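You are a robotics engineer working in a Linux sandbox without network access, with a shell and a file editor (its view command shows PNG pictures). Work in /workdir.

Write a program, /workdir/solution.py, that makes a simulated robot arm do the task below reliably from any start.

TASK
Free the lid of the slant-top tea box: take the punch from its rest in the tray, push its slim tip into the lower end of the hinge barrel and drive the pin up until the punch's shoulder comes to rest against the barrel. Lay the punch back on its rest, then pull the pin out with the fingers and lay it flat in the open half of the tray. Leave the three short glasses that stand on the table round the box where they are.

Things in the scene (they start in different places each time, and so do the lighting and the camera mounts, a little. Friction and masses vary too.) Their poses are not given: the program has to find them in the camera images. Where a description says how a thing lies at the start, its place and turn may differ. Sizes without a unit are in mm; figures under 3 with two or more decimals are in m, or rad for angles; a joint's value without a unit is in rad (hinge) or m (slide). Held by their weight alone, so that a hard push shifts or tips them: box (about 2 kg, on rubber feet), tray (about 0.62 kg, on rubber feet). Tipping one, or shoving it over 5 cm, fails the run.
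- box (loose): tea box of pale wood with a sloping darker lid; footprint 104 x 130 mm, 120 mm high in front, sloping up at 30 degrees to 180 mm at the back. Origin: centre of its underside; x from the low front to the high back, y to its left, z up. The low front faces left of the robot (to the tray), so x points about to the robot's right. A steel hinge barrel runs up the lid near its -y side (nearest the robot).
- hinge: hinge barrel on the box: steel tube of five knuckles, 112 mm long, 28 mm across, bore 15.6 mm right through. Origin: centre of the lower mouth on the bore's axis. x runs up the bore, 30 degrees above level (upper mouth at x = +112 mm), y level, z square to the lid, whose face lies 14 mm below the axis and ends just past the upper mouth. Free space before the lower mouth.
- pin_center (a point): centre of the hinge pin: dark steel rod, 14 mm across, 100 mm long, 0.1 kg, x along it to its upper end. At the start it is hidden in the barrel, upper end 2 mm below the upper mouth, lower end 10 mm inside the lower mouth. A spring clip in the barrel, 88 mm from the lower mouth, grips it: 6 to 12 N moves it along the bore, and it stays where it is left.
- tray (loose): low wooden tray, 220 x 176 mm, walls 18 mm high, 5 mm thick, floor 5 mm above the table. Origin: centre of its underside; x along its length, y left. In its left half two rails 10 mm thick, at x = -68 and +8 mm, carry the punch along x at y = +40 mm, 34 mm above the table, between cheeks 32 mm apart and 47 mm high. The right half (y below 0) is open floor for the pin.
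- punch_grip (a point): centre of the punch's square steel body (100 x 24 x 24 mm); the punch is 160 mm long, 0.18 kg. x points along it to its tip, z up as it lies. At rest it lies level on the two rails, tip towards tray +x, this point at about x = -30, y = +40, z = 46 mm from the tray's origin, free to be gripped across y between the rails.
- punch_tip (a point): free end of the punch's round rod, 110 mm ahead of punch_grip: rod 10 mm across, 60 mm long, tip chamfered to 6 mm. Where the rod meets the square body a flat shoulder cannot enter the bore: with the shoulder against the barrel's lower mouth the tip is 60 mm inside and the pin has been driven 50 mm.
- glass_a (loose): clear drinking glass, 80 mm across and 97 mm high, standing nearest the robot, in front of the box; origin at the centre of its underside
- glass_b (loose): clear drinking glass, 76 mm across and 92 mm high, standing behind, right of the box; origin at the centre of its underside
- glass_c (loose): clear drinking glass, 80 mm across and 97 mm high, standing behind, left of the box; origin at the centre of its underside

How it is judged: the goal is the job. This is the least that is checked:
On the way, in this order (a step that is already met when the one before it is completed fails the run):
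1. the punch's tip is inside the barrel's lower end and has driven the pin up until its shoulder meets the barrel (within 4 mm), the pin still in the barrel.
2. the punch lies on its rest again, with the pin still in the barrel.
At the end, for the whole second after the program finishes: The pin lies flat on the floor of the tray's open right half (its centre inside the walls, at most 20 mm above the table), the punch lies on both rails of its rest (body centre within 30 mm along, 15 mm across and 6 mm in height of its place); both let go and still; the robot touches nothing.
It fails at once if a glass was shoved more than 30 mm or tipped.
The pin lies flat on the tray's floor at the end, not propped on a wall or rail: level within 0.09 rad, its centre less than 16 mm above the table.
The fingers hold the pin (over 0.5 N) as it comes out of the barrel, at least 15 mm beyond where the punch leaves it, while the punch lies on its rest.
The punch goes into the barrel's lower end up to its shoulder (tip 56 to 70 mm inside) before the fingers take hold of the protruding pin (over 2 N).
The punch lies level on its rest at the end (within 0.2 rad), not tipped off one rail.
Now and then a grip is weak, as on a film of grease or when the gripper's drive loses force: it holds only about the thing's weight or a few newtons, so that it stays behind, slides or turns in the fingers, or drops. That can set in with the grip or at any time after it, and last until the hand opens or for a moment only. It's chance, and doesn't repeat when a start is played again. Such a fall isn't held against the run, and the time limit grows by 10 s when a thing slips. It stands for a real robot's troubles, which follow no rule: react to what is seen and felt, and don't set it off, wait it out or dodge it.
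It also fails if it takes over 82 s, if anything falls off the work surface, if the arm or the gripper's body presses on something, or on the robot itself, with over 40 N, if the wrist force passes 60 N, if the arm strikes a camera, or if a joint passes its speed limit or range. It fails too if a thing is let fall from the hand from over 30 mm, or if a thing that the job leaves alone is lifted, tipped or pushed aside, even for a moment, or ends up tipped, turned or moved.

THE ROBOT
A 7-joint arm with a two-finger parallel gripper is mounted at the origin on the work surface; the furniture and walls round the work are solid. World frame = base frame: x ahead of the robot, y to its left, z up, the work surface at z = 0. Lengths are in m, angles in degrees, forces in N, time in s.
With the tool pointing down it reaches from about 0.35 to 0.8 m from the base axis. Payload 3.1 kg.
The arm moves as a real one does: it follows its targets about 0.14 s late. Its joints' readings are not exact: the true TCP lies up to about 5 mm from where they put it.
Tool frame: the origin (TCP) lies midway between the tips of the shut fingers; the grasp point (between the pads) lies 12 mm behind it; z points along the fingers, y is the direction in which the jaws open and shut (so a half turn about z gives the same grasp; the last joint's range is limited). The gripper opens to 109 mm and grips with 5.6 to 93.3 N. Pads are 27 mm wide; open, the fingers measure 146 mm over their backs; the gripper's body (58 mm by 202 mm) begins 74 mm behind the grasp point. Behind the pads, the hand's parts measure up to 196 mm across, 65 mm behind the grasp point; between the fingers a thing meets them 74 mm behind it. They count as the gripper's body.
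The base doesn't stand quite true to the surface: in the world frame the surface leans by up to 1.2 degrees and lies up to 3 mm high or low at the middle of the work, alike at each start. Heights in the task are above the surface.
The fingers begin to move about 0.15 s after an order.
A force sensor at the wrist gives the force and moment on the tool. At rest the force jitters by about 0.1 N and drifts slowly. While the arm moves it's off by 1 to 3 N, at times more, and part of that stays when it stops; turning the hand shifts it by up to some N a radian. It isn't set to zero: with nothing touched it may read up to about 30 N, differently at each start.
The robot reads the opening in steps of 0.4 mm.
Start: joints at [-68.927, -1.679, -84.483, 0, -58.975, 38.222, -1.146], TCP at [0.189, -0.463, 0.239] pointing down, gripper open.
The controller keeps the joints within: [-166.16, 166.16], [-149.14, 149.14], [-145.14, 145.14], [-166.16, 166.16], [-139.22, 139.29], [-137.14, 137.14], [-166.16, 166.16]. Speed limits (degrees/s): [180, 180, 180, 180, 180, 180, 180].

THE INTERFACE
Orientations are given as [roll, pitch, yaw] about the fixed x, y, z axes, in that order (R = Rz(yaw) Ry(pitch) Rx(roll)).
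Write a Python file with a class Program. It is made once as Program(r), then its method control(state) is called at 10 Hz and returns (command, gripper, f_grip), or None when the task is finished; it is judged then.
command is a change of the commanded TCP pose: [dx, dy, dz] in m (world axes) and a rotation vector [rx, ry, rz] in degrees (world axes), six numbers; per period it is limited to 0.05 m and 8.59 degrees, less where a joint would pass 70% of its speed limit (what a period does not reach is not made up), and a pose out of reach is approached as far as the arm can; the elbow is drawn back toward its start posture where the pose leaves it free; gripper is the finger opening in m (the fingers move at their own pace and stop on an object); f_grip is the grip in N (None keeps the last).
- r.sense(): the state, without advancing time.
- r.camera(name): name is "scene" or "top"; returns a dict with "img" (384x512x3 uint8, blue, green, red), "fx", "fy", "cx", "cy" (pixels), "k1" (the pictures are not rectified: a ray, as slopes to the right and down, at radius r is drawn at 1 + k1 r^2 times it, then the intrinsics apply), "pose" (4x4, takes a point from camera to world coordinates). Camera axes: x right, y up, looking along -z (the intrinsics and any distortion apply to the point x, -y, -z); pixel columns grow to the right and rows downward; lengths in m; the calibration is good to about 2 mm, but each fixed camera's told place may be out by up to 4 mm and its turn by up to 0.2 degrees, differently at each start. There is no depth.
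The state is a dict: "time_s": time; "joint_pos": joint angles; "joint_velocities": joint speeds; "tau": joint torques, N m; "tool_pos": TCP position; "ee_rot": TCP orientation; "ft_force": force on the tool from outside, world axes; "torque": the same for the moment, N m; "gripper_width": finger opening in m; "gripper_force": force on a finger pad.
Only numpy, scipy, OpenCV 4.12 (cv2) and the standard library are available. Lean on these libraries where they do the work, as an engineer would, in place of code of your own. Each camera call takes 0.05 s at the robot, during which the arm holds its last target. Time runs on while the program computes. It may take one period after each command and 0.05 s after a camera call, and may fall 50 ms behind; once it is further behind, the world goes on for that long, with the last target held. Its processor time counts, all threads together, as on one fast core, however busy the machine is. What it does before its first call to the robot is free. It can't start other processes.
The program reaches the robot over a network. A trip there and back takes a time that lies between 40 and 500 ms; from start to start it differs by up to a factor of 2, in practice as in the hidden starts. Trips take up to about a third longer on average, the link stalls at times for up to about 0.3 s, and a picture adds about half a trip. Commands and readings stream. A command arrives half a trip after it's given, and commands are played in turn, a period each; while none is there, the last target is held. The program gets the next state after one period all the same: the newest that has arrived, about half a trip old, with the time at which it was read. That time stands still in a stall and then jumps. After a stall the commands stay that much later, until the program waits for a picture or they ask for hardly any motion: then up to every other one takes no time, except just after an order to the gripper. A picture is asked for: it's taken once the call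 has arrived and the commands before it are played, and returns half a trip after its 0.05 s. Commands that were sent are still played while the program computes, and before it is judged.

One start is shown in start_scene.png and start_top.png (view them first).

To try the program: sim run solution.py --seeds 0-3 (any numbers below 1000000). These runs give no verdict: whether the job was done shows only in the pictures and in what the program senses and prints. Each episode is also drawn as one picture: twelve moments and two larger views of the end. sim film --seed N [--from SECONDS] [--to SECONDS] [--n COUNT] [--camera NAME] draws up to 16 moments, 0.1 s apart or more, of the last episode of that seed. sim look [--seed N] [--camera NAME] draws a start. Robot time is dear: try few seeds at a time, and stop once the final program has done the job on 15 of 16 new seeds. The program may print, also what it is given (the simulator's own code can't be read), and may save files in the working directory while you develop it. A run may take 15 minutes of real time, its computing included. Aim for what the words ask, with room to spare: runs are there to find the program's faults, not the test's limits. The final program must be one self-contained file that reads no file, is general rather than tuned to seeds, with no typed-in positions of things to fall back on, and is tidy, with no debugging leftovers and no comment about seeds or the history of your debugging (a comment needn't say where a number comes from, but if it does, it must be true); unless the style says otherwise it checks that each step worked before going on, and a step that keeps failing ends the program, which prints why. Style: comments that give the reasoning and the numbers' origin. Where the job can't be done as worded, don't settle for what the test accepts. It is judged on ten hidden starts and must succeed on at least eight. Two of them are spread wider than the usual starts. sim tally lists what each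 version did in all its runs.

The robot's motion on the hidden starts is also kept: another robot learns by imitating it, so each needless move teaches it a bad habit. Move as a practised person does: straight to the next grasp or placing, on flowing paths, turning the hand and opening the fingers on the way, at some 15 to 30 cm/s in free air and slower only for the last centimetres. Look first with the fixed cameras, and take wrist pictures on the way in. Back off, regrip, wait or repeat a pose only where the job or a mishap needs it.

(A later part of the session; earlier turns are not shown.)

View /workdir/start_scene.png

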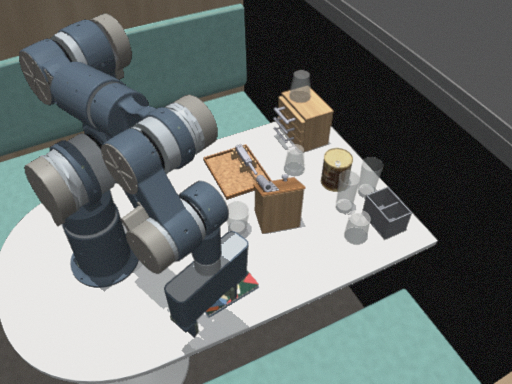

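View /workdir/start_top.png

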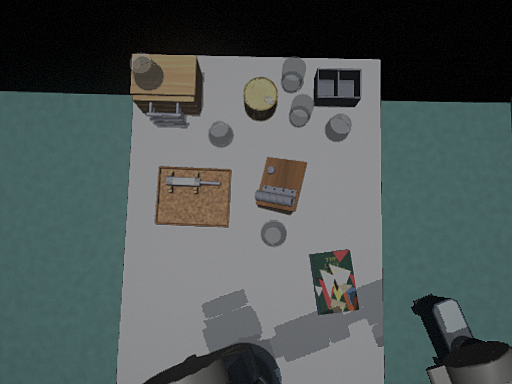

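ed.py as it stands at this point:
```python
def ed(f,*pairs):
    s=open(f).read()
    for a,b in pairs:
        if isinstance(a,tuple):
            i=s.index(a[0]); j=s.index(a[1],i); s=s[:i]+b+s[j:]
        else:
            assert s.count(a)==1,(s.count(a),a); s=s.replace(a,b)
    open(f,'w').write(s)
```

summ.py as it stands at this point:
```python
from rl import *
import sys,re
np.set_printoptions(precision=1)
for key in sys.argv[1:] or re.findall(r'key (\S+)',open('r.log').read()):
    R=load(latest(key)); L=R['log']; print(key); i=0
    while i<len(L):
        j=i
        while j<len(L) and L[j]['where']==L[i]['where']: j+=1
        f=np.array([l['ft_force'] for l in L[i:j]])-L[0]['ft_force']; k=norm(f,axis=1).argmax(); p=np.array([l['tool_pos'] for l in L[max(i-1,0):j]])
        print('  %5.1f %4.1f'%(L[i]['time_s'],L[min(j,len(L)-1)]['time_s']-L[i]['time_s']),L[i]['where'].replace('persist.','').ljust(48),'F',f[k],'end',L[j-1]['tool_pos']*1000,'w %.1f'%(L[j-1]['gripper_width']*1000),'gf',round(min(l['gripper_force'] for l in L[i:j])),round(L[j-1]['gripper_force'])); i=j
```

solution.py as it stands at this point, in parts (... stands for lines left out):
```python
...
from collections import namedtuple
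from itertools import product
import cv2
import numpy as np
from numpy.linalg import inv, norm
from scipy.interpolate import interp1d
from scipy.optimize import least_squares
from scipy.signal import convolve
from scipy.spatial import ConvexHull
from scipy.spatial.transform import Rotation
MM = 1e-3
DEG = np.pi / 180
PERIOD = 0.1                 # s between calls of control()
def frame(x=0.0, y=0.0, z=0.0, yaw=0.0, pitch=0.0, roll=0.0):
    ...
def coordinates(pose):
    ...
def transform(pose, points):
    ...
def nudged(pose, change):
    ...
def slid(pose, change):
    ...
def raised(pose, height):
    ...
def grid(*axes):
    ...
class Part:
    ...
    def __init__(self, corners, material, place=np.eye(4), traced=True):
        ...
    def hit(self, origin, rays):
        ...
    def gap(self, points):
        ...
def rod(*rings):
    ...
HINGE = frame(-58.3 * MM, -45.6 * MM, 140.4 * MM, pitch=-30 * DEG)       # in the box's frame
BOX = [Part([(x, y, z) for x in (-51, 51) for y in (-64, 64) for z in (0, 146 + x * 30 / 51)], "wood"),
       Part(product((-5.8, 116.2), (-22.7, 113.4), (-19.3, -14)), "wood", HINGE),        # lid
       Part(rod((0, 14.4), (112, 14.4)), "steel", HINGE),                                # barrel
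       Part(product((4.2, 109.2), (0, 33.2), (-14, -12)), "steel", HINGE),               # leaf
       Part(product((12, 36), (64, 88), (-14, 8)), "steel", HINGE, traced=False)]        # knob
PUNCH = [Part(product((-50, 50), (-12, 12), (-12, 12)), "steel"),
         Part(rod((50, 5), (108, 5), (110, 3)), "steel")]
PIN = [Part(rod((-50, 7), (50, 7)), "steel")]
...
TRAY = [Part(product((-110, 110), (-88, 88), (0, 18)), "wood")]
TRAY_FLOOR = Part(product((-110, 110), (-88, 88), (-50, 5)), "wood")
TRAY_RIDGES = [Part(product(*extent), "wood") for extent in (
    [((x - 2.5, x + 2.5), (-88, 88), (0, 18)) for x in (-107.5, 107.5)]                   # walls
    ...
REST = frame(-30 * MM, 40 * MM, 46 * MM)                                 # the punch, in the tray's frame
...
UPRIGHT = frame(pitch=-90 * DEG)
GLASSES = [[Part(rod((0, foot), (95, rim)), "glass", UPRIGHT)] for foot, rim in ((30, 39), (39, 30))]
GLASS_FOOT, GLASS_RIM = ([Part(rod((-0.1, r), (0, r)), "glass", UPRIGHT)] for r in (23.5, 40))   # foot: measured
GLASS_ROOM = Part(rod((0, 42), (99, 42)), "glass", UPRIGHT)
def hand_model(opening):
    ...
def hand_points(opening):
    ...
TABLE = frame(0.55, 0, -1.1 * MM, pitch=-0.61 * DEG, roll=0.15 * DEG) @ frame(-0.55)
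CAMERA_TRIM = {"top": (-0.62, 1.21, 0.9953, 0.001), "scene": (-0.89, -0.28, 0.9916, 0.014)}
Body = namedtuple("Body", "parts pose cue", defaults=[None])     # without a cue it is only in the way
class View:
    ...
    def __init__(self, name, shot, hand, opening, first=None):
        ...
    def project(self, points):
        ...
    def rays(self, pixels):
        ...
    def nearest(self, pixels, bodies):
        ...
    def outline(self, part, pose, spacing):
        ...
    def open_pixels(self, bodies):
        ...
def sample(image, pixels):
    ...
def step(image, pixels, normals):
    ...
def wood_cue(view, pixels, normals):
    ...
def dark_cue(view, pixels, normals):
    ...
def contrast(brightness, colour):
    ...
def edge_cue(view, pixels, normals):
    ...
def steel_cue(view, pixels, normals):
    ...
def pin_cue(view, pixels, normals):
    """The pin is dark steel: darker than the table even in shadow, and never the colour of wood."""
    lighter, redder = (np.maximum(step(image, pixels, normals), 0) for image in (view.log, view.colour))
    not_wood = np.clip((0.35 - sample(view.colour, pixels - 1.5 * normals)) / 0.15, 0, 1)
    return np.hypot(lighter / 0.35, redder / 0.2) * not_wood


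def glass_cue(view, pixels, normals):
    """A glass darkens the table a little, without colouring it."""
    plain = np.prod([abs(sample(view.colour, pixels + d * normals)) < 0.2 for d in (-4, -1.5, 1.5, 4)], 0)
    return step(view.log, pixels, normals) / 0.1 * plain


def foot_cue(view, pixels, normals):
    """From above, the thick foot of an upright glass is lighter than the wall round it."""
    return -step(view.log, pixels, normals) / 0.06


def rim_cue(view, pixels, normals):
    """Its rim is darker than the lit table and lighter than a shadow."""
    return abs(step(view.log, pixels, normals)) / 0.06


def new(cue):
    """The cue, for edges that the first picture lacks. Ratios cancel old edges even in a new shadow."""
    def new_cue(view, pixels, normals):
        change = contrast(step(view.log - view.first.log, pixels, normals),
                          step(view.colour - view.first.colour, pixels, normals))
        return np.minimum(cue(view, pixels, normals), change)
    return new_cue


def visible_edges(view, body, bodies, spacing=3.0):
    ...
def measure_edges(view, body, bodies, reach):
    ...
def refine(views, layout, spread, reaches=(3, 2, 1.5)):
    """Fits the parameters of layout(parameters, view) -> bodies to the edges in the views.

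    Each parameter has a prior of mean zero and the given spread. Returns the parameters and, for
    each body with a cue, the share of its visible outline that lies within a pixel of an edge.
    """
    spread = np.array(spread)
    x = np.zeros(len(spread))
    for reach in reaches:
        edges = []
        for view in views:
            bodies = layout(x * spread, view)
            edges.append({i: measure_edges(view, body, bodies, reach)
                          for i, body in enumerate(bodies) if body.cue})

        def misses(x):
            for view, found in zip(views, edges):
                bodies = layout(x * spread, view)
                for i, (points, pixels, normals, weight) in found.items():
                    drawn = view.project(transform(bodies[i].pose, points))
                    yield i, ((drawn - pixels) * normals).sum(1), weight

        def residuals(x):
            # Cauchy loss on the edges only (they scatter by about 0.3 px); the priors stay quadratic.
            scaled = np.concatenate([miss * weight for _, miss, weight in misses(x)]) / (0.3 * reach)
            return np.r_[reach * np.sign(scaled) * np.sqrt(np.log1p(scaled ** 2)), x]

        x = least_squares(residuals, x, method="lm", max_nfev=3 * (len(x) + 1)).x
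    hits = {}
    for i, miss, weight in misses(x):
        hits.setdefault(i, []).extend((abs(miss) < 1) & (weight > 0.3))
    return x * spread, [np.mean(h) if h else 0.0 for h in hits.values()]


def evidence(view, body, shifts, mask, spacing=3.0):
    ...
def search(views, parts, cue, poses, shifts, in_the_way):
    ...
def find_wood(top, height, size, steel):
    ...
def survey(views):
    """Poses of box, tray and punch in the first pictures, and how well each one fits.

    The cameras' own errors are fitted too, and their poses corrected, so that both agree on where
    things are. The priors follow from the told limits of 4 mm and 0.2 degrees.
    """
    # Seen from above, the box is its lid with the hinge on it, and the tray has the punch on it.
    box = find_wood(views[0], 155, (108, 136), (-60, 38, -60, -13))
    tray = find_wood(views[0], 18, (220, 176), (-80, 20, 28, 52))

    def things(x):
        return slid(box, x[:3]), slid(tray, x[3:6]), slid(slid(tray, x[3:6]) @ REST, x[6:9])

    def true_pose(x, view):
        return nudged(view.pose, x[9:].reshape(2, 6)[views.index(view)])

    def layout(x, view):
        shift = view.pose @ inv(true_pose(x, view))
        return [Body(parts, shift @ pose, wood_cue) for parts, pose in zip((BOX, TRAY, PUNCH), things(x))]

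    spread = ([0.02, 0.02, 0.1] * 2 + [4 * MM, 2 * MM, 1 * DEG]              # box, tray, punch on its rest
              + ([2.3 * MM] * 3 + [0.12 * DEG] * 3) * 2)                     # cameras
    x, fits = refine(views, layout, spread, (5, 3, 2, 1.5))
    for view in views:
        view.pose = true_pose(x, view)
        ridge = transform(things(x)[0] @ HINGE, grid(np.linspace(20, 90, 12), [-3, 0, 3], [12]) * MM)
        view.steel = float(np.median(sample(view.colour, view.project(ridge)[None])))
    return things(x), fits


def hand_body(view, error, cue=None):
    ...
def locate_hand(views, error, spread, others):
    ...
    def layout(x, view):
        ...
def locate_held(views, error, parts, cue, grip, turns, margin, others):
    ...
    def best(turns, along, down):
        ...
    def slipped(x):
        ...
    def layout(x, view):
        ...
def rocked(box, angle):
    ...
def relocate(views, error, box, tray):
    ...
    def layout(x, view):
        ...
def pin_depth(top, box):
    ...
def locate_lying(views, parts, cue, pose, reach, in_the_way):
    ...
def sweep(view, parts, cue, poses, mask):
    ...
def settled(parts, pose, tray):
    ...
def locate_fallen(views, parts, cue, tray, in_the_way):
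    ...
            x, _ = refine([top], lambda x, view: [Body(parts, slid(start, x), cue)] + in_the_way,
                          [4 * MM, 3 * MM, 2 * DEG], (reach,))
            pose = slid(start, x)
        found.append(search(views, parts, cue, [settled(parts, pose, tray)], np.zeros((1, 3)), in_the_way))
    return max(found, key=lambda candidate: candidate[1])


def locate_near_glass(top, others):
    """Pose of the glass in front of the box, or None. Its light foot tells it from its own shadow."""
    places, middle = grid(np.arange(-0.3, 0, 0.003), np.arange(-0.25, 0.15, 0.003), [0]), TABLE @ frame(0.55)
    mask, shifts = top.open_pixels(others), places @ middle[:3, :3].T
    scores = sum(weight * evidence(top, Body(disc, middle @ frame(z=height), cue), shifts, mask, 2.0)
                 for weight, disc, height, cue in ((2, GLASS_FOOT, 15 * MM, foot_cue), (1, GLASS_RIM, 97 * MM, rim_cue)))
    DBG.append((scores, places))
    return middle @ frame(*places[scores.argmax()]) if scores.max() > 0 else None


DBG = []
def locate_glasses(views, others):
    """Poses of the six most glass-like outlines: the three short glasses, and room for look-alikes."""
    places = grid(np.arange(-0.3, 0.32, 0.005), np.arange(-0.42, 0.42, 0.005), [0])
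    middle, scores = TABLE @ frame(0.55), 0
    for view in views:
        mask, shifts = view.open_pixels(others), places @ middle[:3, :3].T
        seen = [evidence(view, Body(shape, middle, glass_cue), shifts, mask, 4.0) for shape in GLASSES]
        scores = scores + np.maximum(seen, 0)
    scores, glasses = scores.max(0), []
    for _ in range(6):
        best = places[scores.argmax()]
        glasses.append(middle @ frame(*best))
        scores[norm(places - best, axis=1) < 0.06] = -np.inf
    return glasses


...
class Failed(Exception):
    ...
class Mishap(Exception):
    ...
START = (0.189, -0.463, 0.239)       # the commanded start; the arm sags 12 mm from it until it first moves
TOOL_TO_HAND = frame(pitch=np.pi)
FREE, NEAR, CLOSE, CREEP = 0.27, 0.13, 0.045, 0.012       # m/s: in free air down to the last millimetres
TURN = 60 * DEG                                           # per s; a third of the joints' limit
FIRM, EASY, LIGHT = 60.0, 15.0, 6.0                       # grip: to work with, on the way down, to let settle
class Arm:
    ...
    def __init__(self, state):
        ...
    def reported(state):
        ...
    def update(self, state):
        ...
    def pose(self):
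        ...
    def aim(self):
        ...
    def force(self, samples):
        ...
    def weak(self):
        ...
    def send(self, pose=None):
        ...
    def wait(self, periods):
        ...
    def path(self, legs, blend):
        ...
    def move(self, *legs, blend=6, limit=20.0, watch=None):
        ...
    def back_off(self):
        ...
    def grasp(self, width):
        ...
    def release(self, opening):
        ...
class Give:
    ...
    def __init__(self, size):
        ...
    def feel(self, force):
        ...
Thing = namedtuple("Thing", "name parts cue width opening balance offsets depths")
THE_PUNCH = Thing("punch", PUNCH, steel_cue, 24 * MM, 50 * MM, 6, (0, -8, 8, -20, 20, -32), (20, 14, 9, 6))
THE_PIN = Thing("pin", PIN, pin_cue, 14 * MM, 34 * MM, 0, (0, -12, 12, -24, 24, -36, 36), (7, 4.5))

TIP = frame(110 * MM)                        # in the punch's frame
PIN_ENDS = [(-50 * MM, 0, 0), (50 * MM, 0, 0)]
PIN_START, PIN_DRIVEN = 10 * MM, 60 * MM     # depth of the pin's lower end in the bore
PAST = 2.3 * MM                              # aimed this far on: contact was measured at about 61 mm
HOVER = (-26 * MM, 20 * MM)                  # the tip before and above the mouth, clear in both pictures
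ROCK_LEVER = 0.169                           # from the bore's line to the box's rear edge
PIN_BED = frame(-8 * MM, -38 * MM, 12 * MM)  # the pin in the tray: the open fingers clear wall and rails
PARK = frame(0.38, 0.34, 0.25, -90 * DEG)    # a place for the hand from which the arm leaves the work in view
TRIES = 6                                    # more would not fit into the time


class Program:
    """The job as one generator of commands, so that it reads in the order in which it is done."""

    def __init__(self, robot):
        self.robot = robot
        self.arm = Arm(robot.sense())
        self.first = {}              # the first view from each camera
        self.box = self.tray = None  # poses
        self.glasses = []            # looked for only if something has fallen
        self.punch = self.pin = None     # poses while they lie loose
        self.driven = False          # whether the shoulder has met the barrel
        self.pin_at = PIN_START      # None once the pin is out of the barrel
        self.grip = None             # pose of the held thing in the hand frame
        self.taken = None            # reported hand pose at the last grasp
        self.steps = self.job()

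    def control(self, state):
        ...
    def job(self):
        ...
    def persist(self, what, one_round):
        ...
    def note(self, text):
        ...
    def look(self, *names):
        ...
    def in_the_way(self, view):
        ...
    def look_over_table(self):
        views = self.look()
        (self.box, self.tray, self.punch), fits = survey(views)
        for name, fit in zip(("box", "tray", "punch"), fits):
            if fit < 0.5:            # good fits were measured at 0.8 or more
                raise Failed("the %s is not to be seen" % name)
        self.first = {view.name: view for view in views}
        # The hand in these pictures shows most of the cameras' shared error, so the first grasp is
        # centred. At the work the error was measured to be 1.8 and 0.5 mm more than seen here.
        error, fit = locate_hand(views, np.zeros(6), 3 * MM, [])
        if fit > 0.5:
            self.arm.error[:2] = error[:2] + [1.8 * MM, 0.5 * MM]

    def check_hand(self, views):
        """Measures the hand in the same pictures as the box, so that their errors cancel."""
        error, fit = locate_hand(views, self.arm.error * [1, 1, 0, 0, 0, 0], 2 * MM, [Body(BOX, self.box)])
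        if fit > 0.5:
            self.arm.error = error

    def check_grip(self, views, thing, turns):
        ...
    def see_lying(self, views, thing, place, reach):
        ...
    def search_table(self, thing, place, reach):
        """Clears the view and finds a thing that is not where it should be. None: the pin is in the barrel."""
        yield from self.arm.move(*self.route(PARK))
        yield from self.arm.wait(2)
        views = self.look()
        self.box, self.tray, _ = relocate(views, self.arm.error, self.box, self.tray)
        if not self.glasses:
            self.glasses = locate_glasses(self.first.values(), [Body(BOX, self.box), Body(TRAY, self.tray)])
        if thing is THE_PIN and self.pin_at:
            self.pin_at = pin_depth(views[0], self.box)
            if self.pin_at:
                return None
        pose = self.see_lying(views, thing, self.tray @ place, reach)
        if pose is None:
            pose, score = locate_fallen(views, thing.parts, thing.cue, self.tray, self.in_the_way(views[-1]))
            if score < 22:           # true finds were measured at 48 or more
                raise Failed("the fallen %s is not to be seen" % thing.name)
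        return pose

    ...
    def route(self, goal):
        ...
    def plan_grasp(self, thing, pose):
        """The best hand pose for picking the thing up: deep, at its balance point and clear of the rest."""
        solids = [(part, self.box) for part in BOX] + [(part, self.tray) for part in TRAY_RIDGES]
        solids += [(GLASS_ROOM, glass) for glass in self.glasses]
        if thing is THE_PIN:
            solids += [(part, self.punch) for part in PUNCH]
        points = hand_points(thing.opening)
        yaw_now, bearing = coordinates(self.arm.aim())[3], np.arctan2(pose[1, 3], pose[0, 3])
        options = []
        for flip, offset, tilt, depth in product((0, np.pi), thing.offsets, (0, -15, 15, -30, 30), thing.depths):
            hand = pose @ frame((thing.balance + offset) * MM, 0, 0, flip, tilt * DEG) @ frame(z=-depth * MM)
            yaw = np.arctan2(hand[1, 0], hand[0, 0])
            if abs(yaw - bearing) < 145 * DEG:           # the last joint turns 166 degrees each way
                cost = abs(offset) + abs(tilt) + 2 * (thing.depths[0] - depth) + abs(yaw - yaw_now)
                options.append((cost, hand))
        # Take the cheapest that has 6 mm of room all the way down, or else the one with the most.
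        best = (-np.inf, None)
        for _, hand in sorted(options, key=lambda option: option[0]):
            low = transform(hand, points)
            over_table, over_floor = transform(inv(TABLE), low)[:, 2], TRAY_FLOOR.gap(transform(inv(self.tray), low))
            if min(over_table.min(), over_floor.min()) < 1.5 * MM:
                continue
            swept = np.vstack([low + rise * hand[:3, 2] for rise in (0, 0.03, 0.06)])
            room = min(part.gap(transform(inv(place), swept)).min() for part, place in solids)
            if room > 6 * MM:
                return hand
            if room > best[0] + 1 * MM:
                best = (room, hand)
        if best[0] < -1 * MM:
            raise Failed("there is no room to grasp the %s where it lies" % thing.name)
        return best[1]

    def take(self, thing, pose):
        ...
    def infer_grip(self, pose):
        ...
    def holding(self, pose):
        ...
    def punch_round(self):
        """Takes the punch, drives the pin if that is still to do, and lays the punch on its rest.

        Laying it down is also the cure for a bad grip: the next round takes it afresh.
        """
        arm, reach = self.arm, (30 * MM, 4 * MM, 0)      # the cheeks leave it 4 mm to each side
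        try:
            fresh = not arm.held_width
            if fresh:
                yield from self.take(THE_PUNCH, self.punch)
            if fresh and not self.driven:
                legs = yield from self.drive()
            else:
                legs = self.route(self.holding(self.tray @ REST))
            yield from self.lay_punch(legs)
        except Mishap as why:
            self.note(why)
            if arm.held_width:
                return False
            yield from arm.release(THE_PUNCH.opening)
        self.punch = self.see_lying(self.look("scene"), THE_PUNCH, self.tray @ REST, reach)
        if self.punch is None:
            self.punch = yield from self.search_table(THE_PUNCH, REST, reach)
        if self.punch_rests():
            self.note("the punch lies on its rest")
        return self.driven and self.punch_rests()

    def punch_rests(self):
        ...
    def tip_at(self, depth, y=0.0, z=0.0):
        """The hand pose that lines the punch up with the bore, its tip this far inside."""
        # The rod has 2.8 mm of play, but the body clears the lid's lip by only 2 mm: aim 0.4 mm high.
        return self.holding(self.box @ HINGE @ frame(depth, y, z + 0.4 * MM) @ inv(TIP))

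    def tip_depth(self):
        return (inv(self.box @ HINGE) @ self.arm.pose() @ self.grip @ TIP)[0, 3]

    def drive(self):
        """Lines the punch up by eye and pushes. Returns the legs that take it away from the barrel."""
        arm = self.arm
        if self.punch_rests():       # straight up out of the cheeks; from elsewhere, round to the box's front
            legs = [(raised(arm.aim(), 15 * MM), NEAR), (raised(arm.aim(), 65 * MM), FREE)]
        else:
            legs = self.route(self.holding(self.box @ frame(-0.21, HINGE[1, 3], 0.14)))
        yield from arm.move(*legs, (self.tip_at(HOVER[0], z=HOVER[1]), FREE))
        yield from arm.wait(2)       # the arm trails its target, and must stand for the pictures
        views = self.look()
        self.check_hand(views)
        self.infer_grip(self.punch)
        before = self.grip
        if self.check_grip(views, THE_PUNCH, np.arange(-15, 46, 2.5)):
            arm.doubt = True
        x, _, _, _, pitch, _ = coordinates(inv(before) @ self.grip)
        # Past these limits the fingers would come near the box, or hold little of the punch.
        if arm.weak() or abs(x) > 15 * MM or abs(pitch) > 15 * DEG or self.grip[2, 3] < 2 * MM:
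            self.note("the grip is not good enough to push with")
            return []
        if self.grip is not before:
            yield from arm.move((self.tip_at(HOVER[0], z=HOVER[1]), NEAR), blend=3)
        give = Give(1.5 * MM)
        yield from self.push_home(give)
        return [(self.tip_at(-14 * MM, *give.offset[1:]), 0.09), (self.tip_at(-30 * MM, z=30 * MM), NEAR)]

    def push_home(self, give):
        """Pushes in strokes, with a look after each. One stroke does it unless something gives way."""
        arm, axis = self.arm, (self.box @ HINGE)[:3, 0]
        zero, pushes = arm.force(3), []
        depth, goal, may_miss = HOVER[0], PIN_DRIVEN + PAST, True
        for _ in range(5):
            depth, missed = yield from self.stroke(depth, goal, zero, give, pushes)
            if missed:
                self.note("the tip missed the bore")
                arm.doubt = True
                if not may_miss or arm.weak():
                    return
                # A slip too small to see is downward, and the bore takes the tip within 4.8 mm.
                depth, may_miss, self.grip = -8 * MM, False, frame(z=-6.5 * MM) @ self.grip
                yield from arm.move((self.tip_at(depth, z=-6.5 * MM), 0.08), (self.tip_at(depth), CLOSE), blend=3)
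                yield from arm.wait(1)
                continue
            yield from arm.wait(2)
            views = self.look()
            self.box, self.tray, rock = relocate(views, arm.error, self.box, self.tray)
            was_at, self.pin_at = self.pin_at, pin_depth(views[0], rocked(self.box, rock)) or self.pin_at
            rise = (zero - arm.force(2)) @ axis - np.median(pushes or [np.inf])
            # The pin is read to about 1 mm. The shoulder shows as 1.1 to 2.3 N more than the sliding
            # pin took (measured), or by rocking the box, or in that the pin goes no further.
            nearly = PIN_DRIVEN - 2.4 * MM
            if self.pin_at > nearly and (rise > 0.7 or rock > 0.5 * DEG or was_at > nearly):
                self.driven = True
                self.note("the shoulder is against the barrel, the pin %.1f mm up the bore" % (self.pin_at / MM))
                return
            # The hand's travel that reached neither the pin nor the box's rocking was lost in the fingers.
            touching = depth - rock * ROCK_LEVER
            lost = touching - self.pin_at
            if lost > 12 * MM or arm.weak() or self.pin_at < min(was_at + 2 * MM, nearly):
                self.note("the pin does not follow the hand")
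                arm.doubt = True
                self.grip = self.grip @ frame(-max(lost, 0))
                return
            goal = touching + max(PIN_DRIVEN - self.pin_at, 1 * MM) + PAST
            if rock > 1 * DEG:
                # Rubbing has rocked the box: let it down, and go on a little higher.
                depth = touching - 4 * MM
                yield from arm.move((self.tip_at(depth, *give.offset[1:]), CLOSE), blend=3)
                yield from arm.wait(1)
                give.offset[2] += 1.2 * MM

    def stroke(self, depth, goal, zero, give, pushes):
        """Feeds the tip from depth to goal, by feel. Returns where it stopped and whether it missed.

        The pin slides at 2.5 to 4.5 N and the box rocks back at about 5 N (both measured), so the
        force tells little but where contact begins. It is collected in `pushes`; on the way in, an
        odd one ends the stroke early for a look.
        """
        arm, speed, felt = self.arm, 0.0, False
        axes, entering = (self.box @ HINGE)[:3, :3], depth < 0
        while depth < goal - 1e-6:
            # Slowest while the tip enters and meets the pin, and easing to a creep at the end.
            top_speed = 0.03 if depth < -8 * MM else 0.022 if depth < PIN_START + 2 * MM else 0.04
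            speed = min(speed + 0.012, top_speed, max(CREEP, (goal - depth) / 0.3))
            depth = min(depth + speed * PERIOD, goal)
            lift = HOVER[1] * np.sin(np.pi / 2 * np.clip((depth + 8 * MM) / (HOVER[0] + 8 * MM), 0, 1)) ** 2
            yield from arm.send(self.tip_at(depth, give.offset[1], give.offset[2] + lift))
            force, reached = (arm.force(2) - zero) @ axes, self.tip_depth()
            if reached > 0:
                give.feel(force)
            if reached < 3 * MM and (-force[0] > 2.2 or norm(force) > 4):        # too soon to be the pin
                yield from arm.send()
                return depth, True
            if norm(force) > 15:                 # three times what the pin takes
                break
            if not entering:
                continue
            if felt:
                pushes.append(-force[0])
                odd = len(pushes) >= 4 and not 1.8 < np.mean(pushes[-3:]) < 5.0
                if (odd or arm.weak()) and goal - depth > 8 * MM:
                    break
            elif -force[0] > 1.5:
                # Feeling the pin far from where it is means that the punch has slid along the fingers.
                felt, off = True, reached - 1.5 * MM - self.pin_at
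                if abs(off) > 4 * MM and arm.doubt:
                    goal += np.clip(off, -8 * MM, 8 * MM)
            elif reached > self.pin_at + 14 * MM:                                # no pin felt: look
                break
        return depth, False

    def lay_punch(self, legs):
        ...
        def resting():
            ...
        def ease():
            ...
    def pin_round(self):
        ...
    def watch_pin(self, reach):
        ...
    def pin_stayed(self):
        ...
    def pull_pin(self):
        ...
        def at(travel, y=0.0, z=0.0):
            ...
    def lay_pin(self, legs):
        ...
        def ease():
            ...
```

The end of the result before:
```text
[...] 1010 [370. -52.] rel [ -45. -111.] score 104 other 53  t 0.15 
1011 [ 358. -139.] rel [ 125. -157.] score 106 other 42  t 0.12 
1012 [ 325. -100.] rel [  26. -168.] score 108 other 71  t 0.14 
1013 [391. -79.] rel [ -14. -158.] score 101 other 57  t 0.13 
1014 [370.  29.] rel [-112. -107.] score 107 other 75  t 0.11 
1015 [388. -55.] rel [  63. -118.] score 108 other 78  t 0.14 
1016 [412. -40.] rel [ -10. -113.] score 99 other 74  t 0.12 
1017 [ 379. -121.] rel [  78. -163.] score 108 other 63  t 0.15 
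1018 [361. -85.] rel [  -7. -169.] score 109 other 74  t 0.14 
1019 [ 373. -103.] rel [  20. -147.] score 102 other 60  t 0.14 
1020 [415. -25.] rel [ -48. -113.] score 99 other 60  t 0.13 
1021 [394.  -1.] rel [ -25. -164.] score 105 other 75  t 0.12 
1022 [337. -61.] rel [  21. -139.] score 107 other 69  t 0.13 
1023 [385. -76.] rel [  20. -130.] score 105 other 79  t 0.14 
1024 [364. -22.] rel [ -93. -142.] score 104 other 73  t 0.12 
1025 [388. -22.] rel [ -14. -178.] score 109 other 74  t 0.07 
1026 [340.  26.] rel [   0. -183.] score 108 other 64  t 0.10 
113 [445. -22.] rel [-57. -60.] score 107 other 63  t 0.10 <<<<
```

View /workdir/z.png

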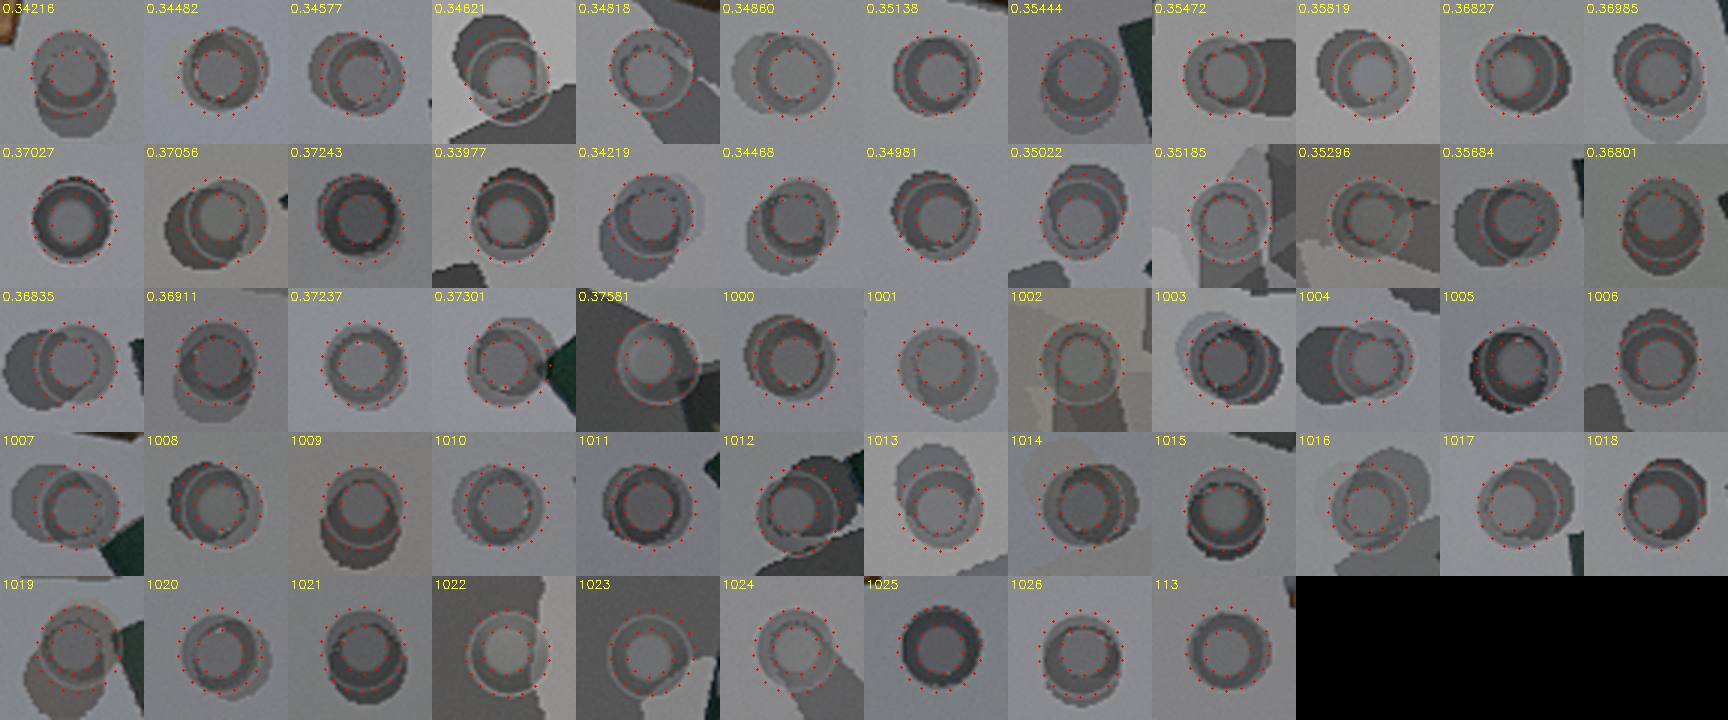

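```bash
cd /workdir && python - <<'E'
from ed import ed
ed('solution.py',
(("def glass_cue(","def new(cue):"),
'''def glass_cue(view, pixels, normals):
    """A glass darkens the table a little, without colouring it."""
    plain = np.prod([abs(sample(view.colour, pixels + d * normals)) < 0.2 for d in (-4, -1.5, 1.5, 4)], 0)
    return step(view.log, pixels, normals) / 0.08 * plain


def foot_cue(view, pixels, normals):
    """From above, the thick foot of an upright glass is lighter than the wall round it."""
    return -glass_cue(view, pixels, normals)


def rim_cue(view, pixels, normals):
    """Its rim is darker than the lit table and lighter than a shadow."""
    return abs(glass_cue(view, pixels, normals))


'''),
(("def locate_near_glass","    for view in views:\n        mask, shifts = view.open"),
'''def locate_near_glass(top, others):
    """Pose of the glass in front of the box, to about 3 mm, or None.

    The arm hides it from the scene camera at the start. From above, its foot tells it from its shadow.
    """
    places, middle = grid(np.arange(-0.3, 0, 0.003), np.arange(-0.25, 0.15, 0.003), [0]), TABLE @ frame(0.55)
    mask, shifts = top.open_pixels(others), places @ middle[:3, :3].T
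    foot = evidence(top, Body(GLASS_FOOT, middle @ frame(z=15 * MM), foot_cue), shifts, mask, 2.0)
    rim = evidence(top, Body(GLASS_RIM, middle @ frame(z=97 * MM), rim_cue), shifts, mask, 2.0)
    scores = 2 * foot + rim          # the foot's outline is about half as long
    DBG.append((scores, places))
    return middle @ frame(*places[scores.argmax()]) if scores.max() > 60 else None


DBG = []
def locate_far_glasses(views, others):
    """Rough poses of the four most glass-like outlines behind the box: two short glasses and two tall."""
    places = grid(np.arange(0.05, 0.32, 0.005), np.arange(-0.42, 0.42, 0.005), [0])
    middle, scores = TABLE @ frame(0.55), 0
'''),
("    for _ in range(6):\n        best = places","    for _ in range(5):\n        best = places"),
("the four most glass-like outlines behind the box: two short glasses and two tall.","the five most glass-like outlines behind the box, where tall glasses stand too."),
("HOVER = (-26 * MM, 20 * MM)                  # the tip before and above the mouth, clear in both pictures\n",
 "HOVER = -26 * MM                             # the tip's depth for the look: clear of the box in both pictures\n"),
("TRIES = 6                                    # more would not fit into the time\n",
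'''TRIES = 6                                    # more would not fit into the time

# The two ways into the bore. `lift` is the tip's height over the bore's line at HOVER, `leans` are the
# degrees by which the tail is raised at LEAN_DEPTHS, and the speeds are for coming down and drawing out.
# Straight in, the fingertips are only 60 mm up, less than a glass. If one stands close, the punch is
# held higher and further forward and goes in tail up, on half of the bore's 5.6 mm of play: that keeps
# the fingers 5 mm over the rim.
Way = namedtuple("Way", "punch lift leans down_speed out_speed")
LEAN_DEPTHS = np.array([-26, -12, 0, 10, 20, 30, 40, 55]) * MM
STRAIGHT = Way(THE_PUNCH, 20 * MM, np.zeros(8), 0.03, 0.09)
OVER_GLASS = Way(THE_PUNCH._replace(balance=14, offsets=(0, -3, -6), depths=(5,)), 45 * MM,
                 np.array([0, 15, 15, 11, 7.5, 5.3, 3.3, 0]), 0.016, 0.04)
'''),
("        self.glasses = []            # looked for only if something has fallen\n",
 "        self.near_glass = None\n        self.far_glasses = []        # out of the job's way, so looked for only if something has fallen\n        self.way = None              # STRAIGHT or OVER_GLASS\n"),
("        self.first = {view.name: view for view in views}\n",
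 "        self.first = {view.name: view for view in views}\n        self.near_glass = locate_near_glass(views[0], [Body(BOX, self.box), Body(TRAY, self.tray)])\n        self.way = self.choose_way()\n"),
("    def check_hand(self, views):",'''    def choose_way(self):
        """STRAIGHT if the fingers pass the near glass with 15 mm to spare, and otherwise OVER_GLASS."""
        if self.near_glass is None:
            return OVER_GLASS

        def room(*way):
            points = np.vstack([np.linspace(a, b, 50) for a, b in zip(way, way[1:])])
            return norm(points[:, :2] - self.near_glass[:2, 3], axis=1).min() - 40 * MM

        def before_mouth(distance):
            return transform(self.box, HINGE[:3, 3] - [distance * MM, 0, 0])

        # Either way, the punch's body (12 mm to each side) is below the rim along this stretch.
        if room(before_mouth(165), before_mouth(65)) < 9 * MM:
            raise Failed("a glass stands in the punch's way")
        # The fingers reach 29 mm to each side.
        if room(self.punch[:3, 3], before_mouth(135), before_mouth(15)) > (29 + 15) * MM:
            return STRAIGHT
        self.note("a glass stands close to the punch's way, so the fingers will pass over it")
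        return OVER_GLASS

    def check_hand(self, views):'''),
(("        if not self.glasses:\n","        if thing is THE_PIN and self.pin_at:"),
'''        if not self.far_glasses:
            self.far_glasses = locate_far_glasses(self.first.values(), [Body(BOX, self.box), Body(TRAY, self.tray)])
'''),
("for glass in self.glasses]","for glass in [self.near_glass] + self.far_glasses if glass is not None]"),
("yield from self.take(THE_PUNCH, self.punch)","yield from self.take(THE_PUNCH if self.driven else self.way.punch, self.punch)"),
(("        # The rod has 2.8 mm of play, but","    def drive(self):"),
'''        # The rod has 2.8 mm of play, but the body clears the lid's lip by only 2 mm: aim 0.4 mm high.
        # A lean turns it about a point inside the bore, so that the mouth and the tip share the offset.
        lean, ahead = np.interp(depth, LEAN_DEPTHS, self.way.leans) * DEG, 0.6 * max(depth, 0)
        tip = self.box @ HINGE @ frame(depth - ahead, y, z + 0.4 * MM, pitch=lean) @ frame(ahead)
        return self.holding(tip @ inv(TIP))

    def tip_depth(self, hand):
        return (inv(self.box @ HINGE) @ hand @ self.grip @ TIP)[0, 3]

'''),
("(self.tip_at(HOVER[0], z=HOVER[1]), FREE))","(self.tip_at(HOVER, z=self.way.lift), FREE))"),
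("(self.tip_at(HOVER[0], z=HOVER[1]), NEAR)","(self.tip_at(HOVER, z=self.way.lift), NEAR)"),
("        return [(self.tip_at(-14 * MM, *give.offset[1:]), 0.09), (self.tip_at(-30 * MM, z=30 * MM), NEAR)]\n",
'''        # Out as it went in, then up and away.
        depths = [depth for depth in LEAN_DEPTHS[:1:-1] if depth < self.tip_depth(arm.aim())] + [-12 * MM]
        legs = [(self.tip_at(depth, *give.offset[1:]), self.way.out_speed) for depth in depths]
        return legs + [(frame(*self.box[:3, :3] @ [-0.03, 0, 0.018]) @ legs[-1][0], NEAR)]
'''),
("= HOVER[0], PIN_DRIVEN + PAST","= HOVER, PIN_DRIVEN + PAST"),
("top_speed = 0.03 if depth","top_speed = self.way.down_speed if depth"),
("            lift = HOVER[1] * np.sin(np.pi / 2 * np.clip((depth + 8 * MM) / (HOVER[0] + 8 * MM), 0, 1)) ** 2",
 "            lift = self.way.lift * np.sin(np.pi / 2 * np.clip((depth + 8 * MM) / (HOVER + 8 * MM), 0, 1)) ** 2"),
("self.tip_depth()","self.tip_depth(arm.pose())"),
)
E
pyflakes solution.py; OMP_NUM_THREADS=1 OPENBLAS_NUM_THREADS=1 python g3.py > g3.out; grep '<<<' g3.out; python - <<'E'
import re,numpy as np
a=np.array([[float(x) for x in re.search(r'score (\S+) other (\S+)',l).groups()] for l in open('/workdir/g3.out')]); print(len(a),a[:,0].min(),a[:,1].max(),(a[:,0]-a[:,1]).min())
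from solution import *
np.set_printoptions(precision=1,suppress=True,linewidth=200)
P=Program.__new__(Program); P.box=np.eye(4)
for way in (STRAIGHT,OVER_GLASS):
    P.way=way; P.grip=frame(-way.punch.balance*MM,0,way.punch.depths[0]*MM)
    for d in list(range(-26,-6,3))+list(range(-5,63,5)):
        d*=MM; lift=way.lift*np.sin(np.pi/2*np.clip((d+8*MM)/(HOVER+8*MM),0,1))**2
        H=P.tip_at(d,0,lift); f=transform(H,grid([-14,14],[0],[0])*MM); pu=inv(HINGE)@H@P.grip
        tip=transform(pu,[.11,0,0]); zm=tip[2]-tip[0]*pu[2,0]/pu[0,0]; b=transform(H@P.grip,[[-.05,0,-.012]])[0]
        if way is OVER_GLASS or round(d/MM)%20==0: print('%4.0f finger z %.1f a'%(d/MM,f[:,2].min()/MM),(f[:,0]-HINGE[0,3])/MM,'tip z %.1f mouth z %.1f'%(tip[2]/MM,zm/MM),'tail',(b-[HINGE[0,3],0,0])[[0,2]]/MM)
E
```

```text
1004 [397.  14.] rel [-87. -92.] score 100 other 34  t 0.32 <<<<
113 [445. -22.] rel [-57. -60.] score 105 other 6  t 0.20 <<<<
73 81.0 66.0 39.0
 -20 finger z 67.4 a [-117.2  -93. ] tip z 15.4 mouth z 15.4 tail [-157.6   53.3]
   0 finger z 64.4 a [-92.4 -68.1] tip z 0.4 mouth z 0.4 tail [-132.8   50.4]
  20 finger z 74.4 a [-75.1 -50.8] tip z 0.4 mouth z 0.4 tail [-115.4   60.4]
  40 finger z 84.4 a [-57.7 -33.5] tip z 0.4 mouth z 0.4 tail [-98.1  70.4]
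  60 finger z 94.4 a [-40.4 -16.2] tip z 0.4 mouth z 0.4 tail [-80.8  80.4]
 -26 finger z 107.4 a [-138.  -113.7] tip z 45.4 mouth z 45.4 tail [-177.8   76.3]
 -23 finger z 111.6 a [-137.1 -112.1] tip z 42.4 mouth z 41.1 tail [-178.5   82.8]
 -20 finger z 111.4 a [-133.2 -107.6] tip z 34.1 mouth z 31.9 tail [-176.2   85. ]
 -17 finger z 108.8 a [-127.6 -101.3] tip z 22.9 mouth z 20.0 tail [-172.    84.8]
 -14 finger z 106.3 a [-121.6  -94.8] tip z 11.6 mouth z 8.5 tail [-167.3   84.9]
 -11 finger z 104.6 a [-116.2  -89.1] tip z 3.4 mouth z 0.5 tail [-162.7   84.9]
  -8 finger z 103.4 a [-112.1  -85. ] tip z 0.4 mouth z -1.7 tail [-158.6   83.7]
  -5 finger z 104.9 a [-109.5  -82.4] tip z 0.4 mouth z -0.9 tail [-156.    85.2]
   0 finger z 107.4 a [-105.2  -78.1] tip z 0.4 mouth z 0.4 tail [-151.6   87.7]
   5 finger z 105.7 a [-99.3 -72.6] tip z -0.3 mouth z 0.9 tail [-145.1   84.4]
  10 finger z 104.2 a [-93.4 -67. ] tip z -0.7 mouth z 1.2 tail [-138.4   81.3]
  15 finger z 103.3 a [-87.7 -61.5] tip z -1.0 mouth z 1.4 tail [-132.   79.]
  20 finger z 102.6 a [-81.9 -56. ] tip z -1.2 mouth z 1.5 tail [-125.4   77. ]
  25 finger z 103.1 a [-76.6 -50.9] tip z -1.3 mouth z 1.5 tail [-119.6   76.7]
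  30 finger z 103.8 a [-71.3 -45.9] tip z -1.3 mouth z 1.5 tail [-113.8   76.5]
  35 finger z 104.6 a [-66.1 -40.9] tip z -1.2 mouth z 1.5 tail [-108.1   76.7]
  40 finger z 105.6 a [-60.9 -35.9] tip z -1.0 mouth z 1.3 tail [-102.5   76.9]
  45 finger z 106.6 a [-55.7 -30.9] tip z -0.6 mouth z 1.1 tail [-96.7  77.1]
  50 finger z 107.7 a [-50.5 -26. ] tip z -0.2 mouth z 0.8 tail [-90.9  77.4]
  55 finger z 108.9 a [-45.3 -21.1] tip z 0.4 mouth z 0.4 tail [-85.1  77.9]
  60 finger z 111.4 a [-41.  -16.8] tip z 0.4 mouth z 0.4 tail [-80.8  80.4]
```

```bash
cd /workdir && cp solution.py sol_dbg.py && python - <<'E'
from ed import ed
ed('solution.py',("    DBG.append((scores, places))\n",""),("DBG = []\n",""),
("scores.max() > 60 else None","scores.max() > 50 else None          # measured: 80 or more"))
s=open('solution.py').read()
a='            if reached > 0:\n                give.feel(force)\n'; assert a in s
s=s.replace(a,'            print("   %.2f" % arm.state["time_s"], "%.1f" % (reached * 1000), (arm.force(1) - zero) @ axes, round(arm.state["gripper_force"]), give.offset*1000)\n'+a)
a='            nearly = PIN_DRIVEN'; s=s.replace(a,'            print("PUSHED depth %.1f rock %.2f pin %.1f rise %.1f" % (depth * 1000, rock / DEG, self.pin_at * 1000, rise), give.offset * 1000)\n'+a)
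s+=open('p_dev.py').read()
open('dev.py','w').write(s); open('dev2.py','w').write(s.replace('            return STRAIGHT\n','            return OVER_GLASS\n'))
E
sim run dev.py --seeds 113 > r.log; cat r.log; python summ.py; sim tally | tail -2
```

```text
seed 113: ran (30.27 s, 0.46 s of it while the program computed)
  peaks (forces smoothed over 0.04 s; joint_speed as a share of its limit): {'wrist_N': 6.96, 'joint_speed': 0.27}
  printed:
    0.3 s: a glass stands close to the punch's way, so the fingers will pass over it
    key 0.37882
       7.82 -26.1 [-0.2 -0.1  0.1] 60 [0. 0. 0.]
       7.93 -26.8 [-0.9  0.7 -0.1] 60 [0. 0. 0.]
       8.03 -26.5 [-0.7 -0.1  0. ] 60 [0. 0. 0.]
       8.13 -23.7 [-0.5  0.7  1.2] 60 [0. 0. 0.]
       8.23 -21.3 [0.3 0.1 0.1] 60 [0. 0. 0.]
       8.33 -19.4 [0.3 0.3 0.7] 60 [0. 0. 0.]
       8.43 -17.7 [-0.  -0.1  0.9] 60 [0. 0. 0.]
       8.53 -16.6 [ 0.3 -0.3  0.4] 60 [0. 0. 0.]
       8.62 -14.9 [-0.3 -0.4  0.4] 60 [0. 0. 0.]
       8.73 -13.1 [0.5 0.2 0.7] 60 [0. 0. 0.]
       8.83 -10.2 [ 1.6 -0.9 -0.7] 60 [0. 0. 0.]
       8.93 -9.0 [0.2 0.8 0.2] 60 [0. 0. 0.]
       9.04 -9.1 [ 0.1 -0.5 -0.4] 60 [0. 0. 0.]
       9.12 -8.4 [-0.1  0.1  0. ] 60 [0. 0. 0.]
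       9.23 -6.3 [0.3 0.3 0.2] 60 [0. 0. 0.]
       9.33 -4.1 [-0.1  0.1  0.2] 60 [0. 0. 0.]
       9.43 -2.0 [ 0.3 -0.1  0.4] 60 [0. 0. 0.]
       9.54 1.5 [ 0.4 -0.9  0.1] 60 [0. 0. 0.]
       9.63 3.8 [-0.2  0.8  0.7] 60 [0. 0. 0.]
       9.73 5.3 [0.4 0.4 0.2] 60 [0. 0. 0.]
       9.83 7.2 [-0.1 -0.5  0.1] 60 [0. 0. 0.]
       9.93 9.3 [-0.5  0.3  0.4] 60 [0. 0. 0.]
       10.03 10.3 [-5.   0.3  0.8] 60 [0. 0. 0.]
       10.12 13.9 [-3.9 -0.5  1. ] 60 [0. 0. 0.]
       10.23 18.0 [-3.6 -0.2  1.1] 60 [0. 0. 0.]
       10.32 21.1 [-3.9 -0.7  0.9] 60 [0. 0. 0.]
       10.43 26.1 [-3.7 -0.8 -0.1] 60 [0. 0. 0.]
       10.53 30.4 [-4.7 -0.1 -0.1] 60 [0. 0. 0.]
       10.63 34.6 [-4.3  0.3 -0.9] 60 [0. 0. 0.]
       10.73 38.7 [-4.1 -0.  -0.4] 60 [0. 0. 0.]
       10.83 42.8 [-4.2 -0.1 -0.8] 60 [0. 0. 0.]
       10.93 46.8 [-4.2 -0.4 -1. ] 60 [0. 0. 0.]
       10.96 47.7 [-4.8  0.1 -1. ] 60 [0. 0. 0.]
       11.13 53.6 [-4.2 -0.4 -1.2] 60 [0. 0. 0.]
       11.23 54.5 [-4.7 -0.2 -0.9] 60 [0. 0. 0.]
       11.32 55.2 [-4.8 -0.  -0.1] 60 [0. 0. 0.]
       11.43 57.2 [-3.5  0.2 -0.4] 60 [0. 0. 0.]
    PUSHED depth 62.3 rock 0.29 pin 60.2 rise 0.9 [0. 0. 0.]
    12.0 s: the shoulder is against the barrel, the pin 60.2 mm up the bore
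    17.4 s: the punch lies on its rest
    28.9 s: the pin lies in the tray at x = -5, y = -41 mm
    28.9 s: done
seed 113 drawn, picture: /workdir/pics/film_63_113.png
1 run
0.37882
    0.0  4.8 punch_round.take.move                            F [-1.  -2.  -0.4] end [509.7 262.   54.2] w 50.0 gf 0 0
    4.8  0.6 punch_round.take.grasp                           F [0.8 0.1 2. ] end [511.6 262.7  40.2] w 23.8 gf 0 53
    5.4  1.7 punch_round.drive.move                           F [ 2.4 -0.6 -5.3] end [494.7  85.6 112. ] w 23.8 gf 60 60
    7.1  0.2 punch_round.drive.wait                           F [ 0.  -0.8 -3.9] end [490.8  54.7 112.8] w 23.8 gf 60 60
    7.3  4.2 punch_round.drive.push_home.stroke               F [ 0.1  4.2 -6.6] end [495.3 -47.  113.6] w 23.8 gf 60 60
   11.4  0.2 punch_round.drive.push_home.wait                 F [ 0.2  4.1 -5.7] end [495.2 -50.3 115.5] w 23.8 gf 60 60
   11.6  5.1 punch_round.lay_punch.move                       F [-0.1  4.8 -6.5] end [513.  261.1  44.5] w 24.1 gf 8 8
   16.7  0.4 punch_round.lay_punch.release                    F [ 0.5  0.  -2.7] end [513.  261.2  40.3] w 24.1 gf 8 8
   17.1  3.3 pin_round.pull_pin.move                          F [-0.4  1.2 -2.3] end [ 504.5 -196.4  201.9] w 40.0 gf 0 0
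   20.4  0.5 pin_round.pull_pin.grasp                         F [ 0.5  0.6 -1.2] end [ 505.4 -199.5  197.8] w 21.2 gf 0 0
   20.9  1.3 pin_round.pull_pin                               F [ 1.9  3.4 -5.5] end [ 507.2 -236.8  219.8] w 13.0 gf 60 60
   22.2  2.9 pin_round.lay_pin.move                           F [ 1.4  0.3 -4.3] end [443.4 199.  109.3] w 13.0 gf 60 60
   25.1  0.1 pin_round.lay_pin.wait                           F [ 0.   1.2 -2.2] end [440.2 213.6 102.5] w 13.0 gf 60 60
   25.2  1.8 pin_round.lay_pin.move                           F [-0.  -1.3 -3. ] end [437.2 226.9   6.6] w 13.7 gf 6 6
   26.9  0.1 pin_round.lay_pin.wait                           F [ 0.2 -0.4 -0. ] end [437.1 226.9   5.6] w 13.7 gf 6 6
   27.0  0.3 pin_round.lay_pin.release                        F [ 0.5 -0.3  0.3] end [437.1 226.8   4.9] w 13.7 gf 6 6
   27.4  0.9 pin_round.lay_pin.move                           F [-0.9  0.3 -1.9] end [438.6 227.6  64.2] w 28.1 gf 0 0
   28.2  0.5 pin_round.watch_pin.wait                         F [0.2 0.4 0.9] end [436.2 226.4  83.9] w 28.1 gf 0 0
   28.8  0.0                                                  F [ 0.1  0.2 -0.5] end [436.3 226.5  84. ] w 28.1 gf 0 0
version 14, dev.py: 1 runs, on seeds 113; peak wrist force 7 N, highest fall 0 mm, largest shift of a thing to be left alone 0 mm
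The program as it stands hasn't run.
```

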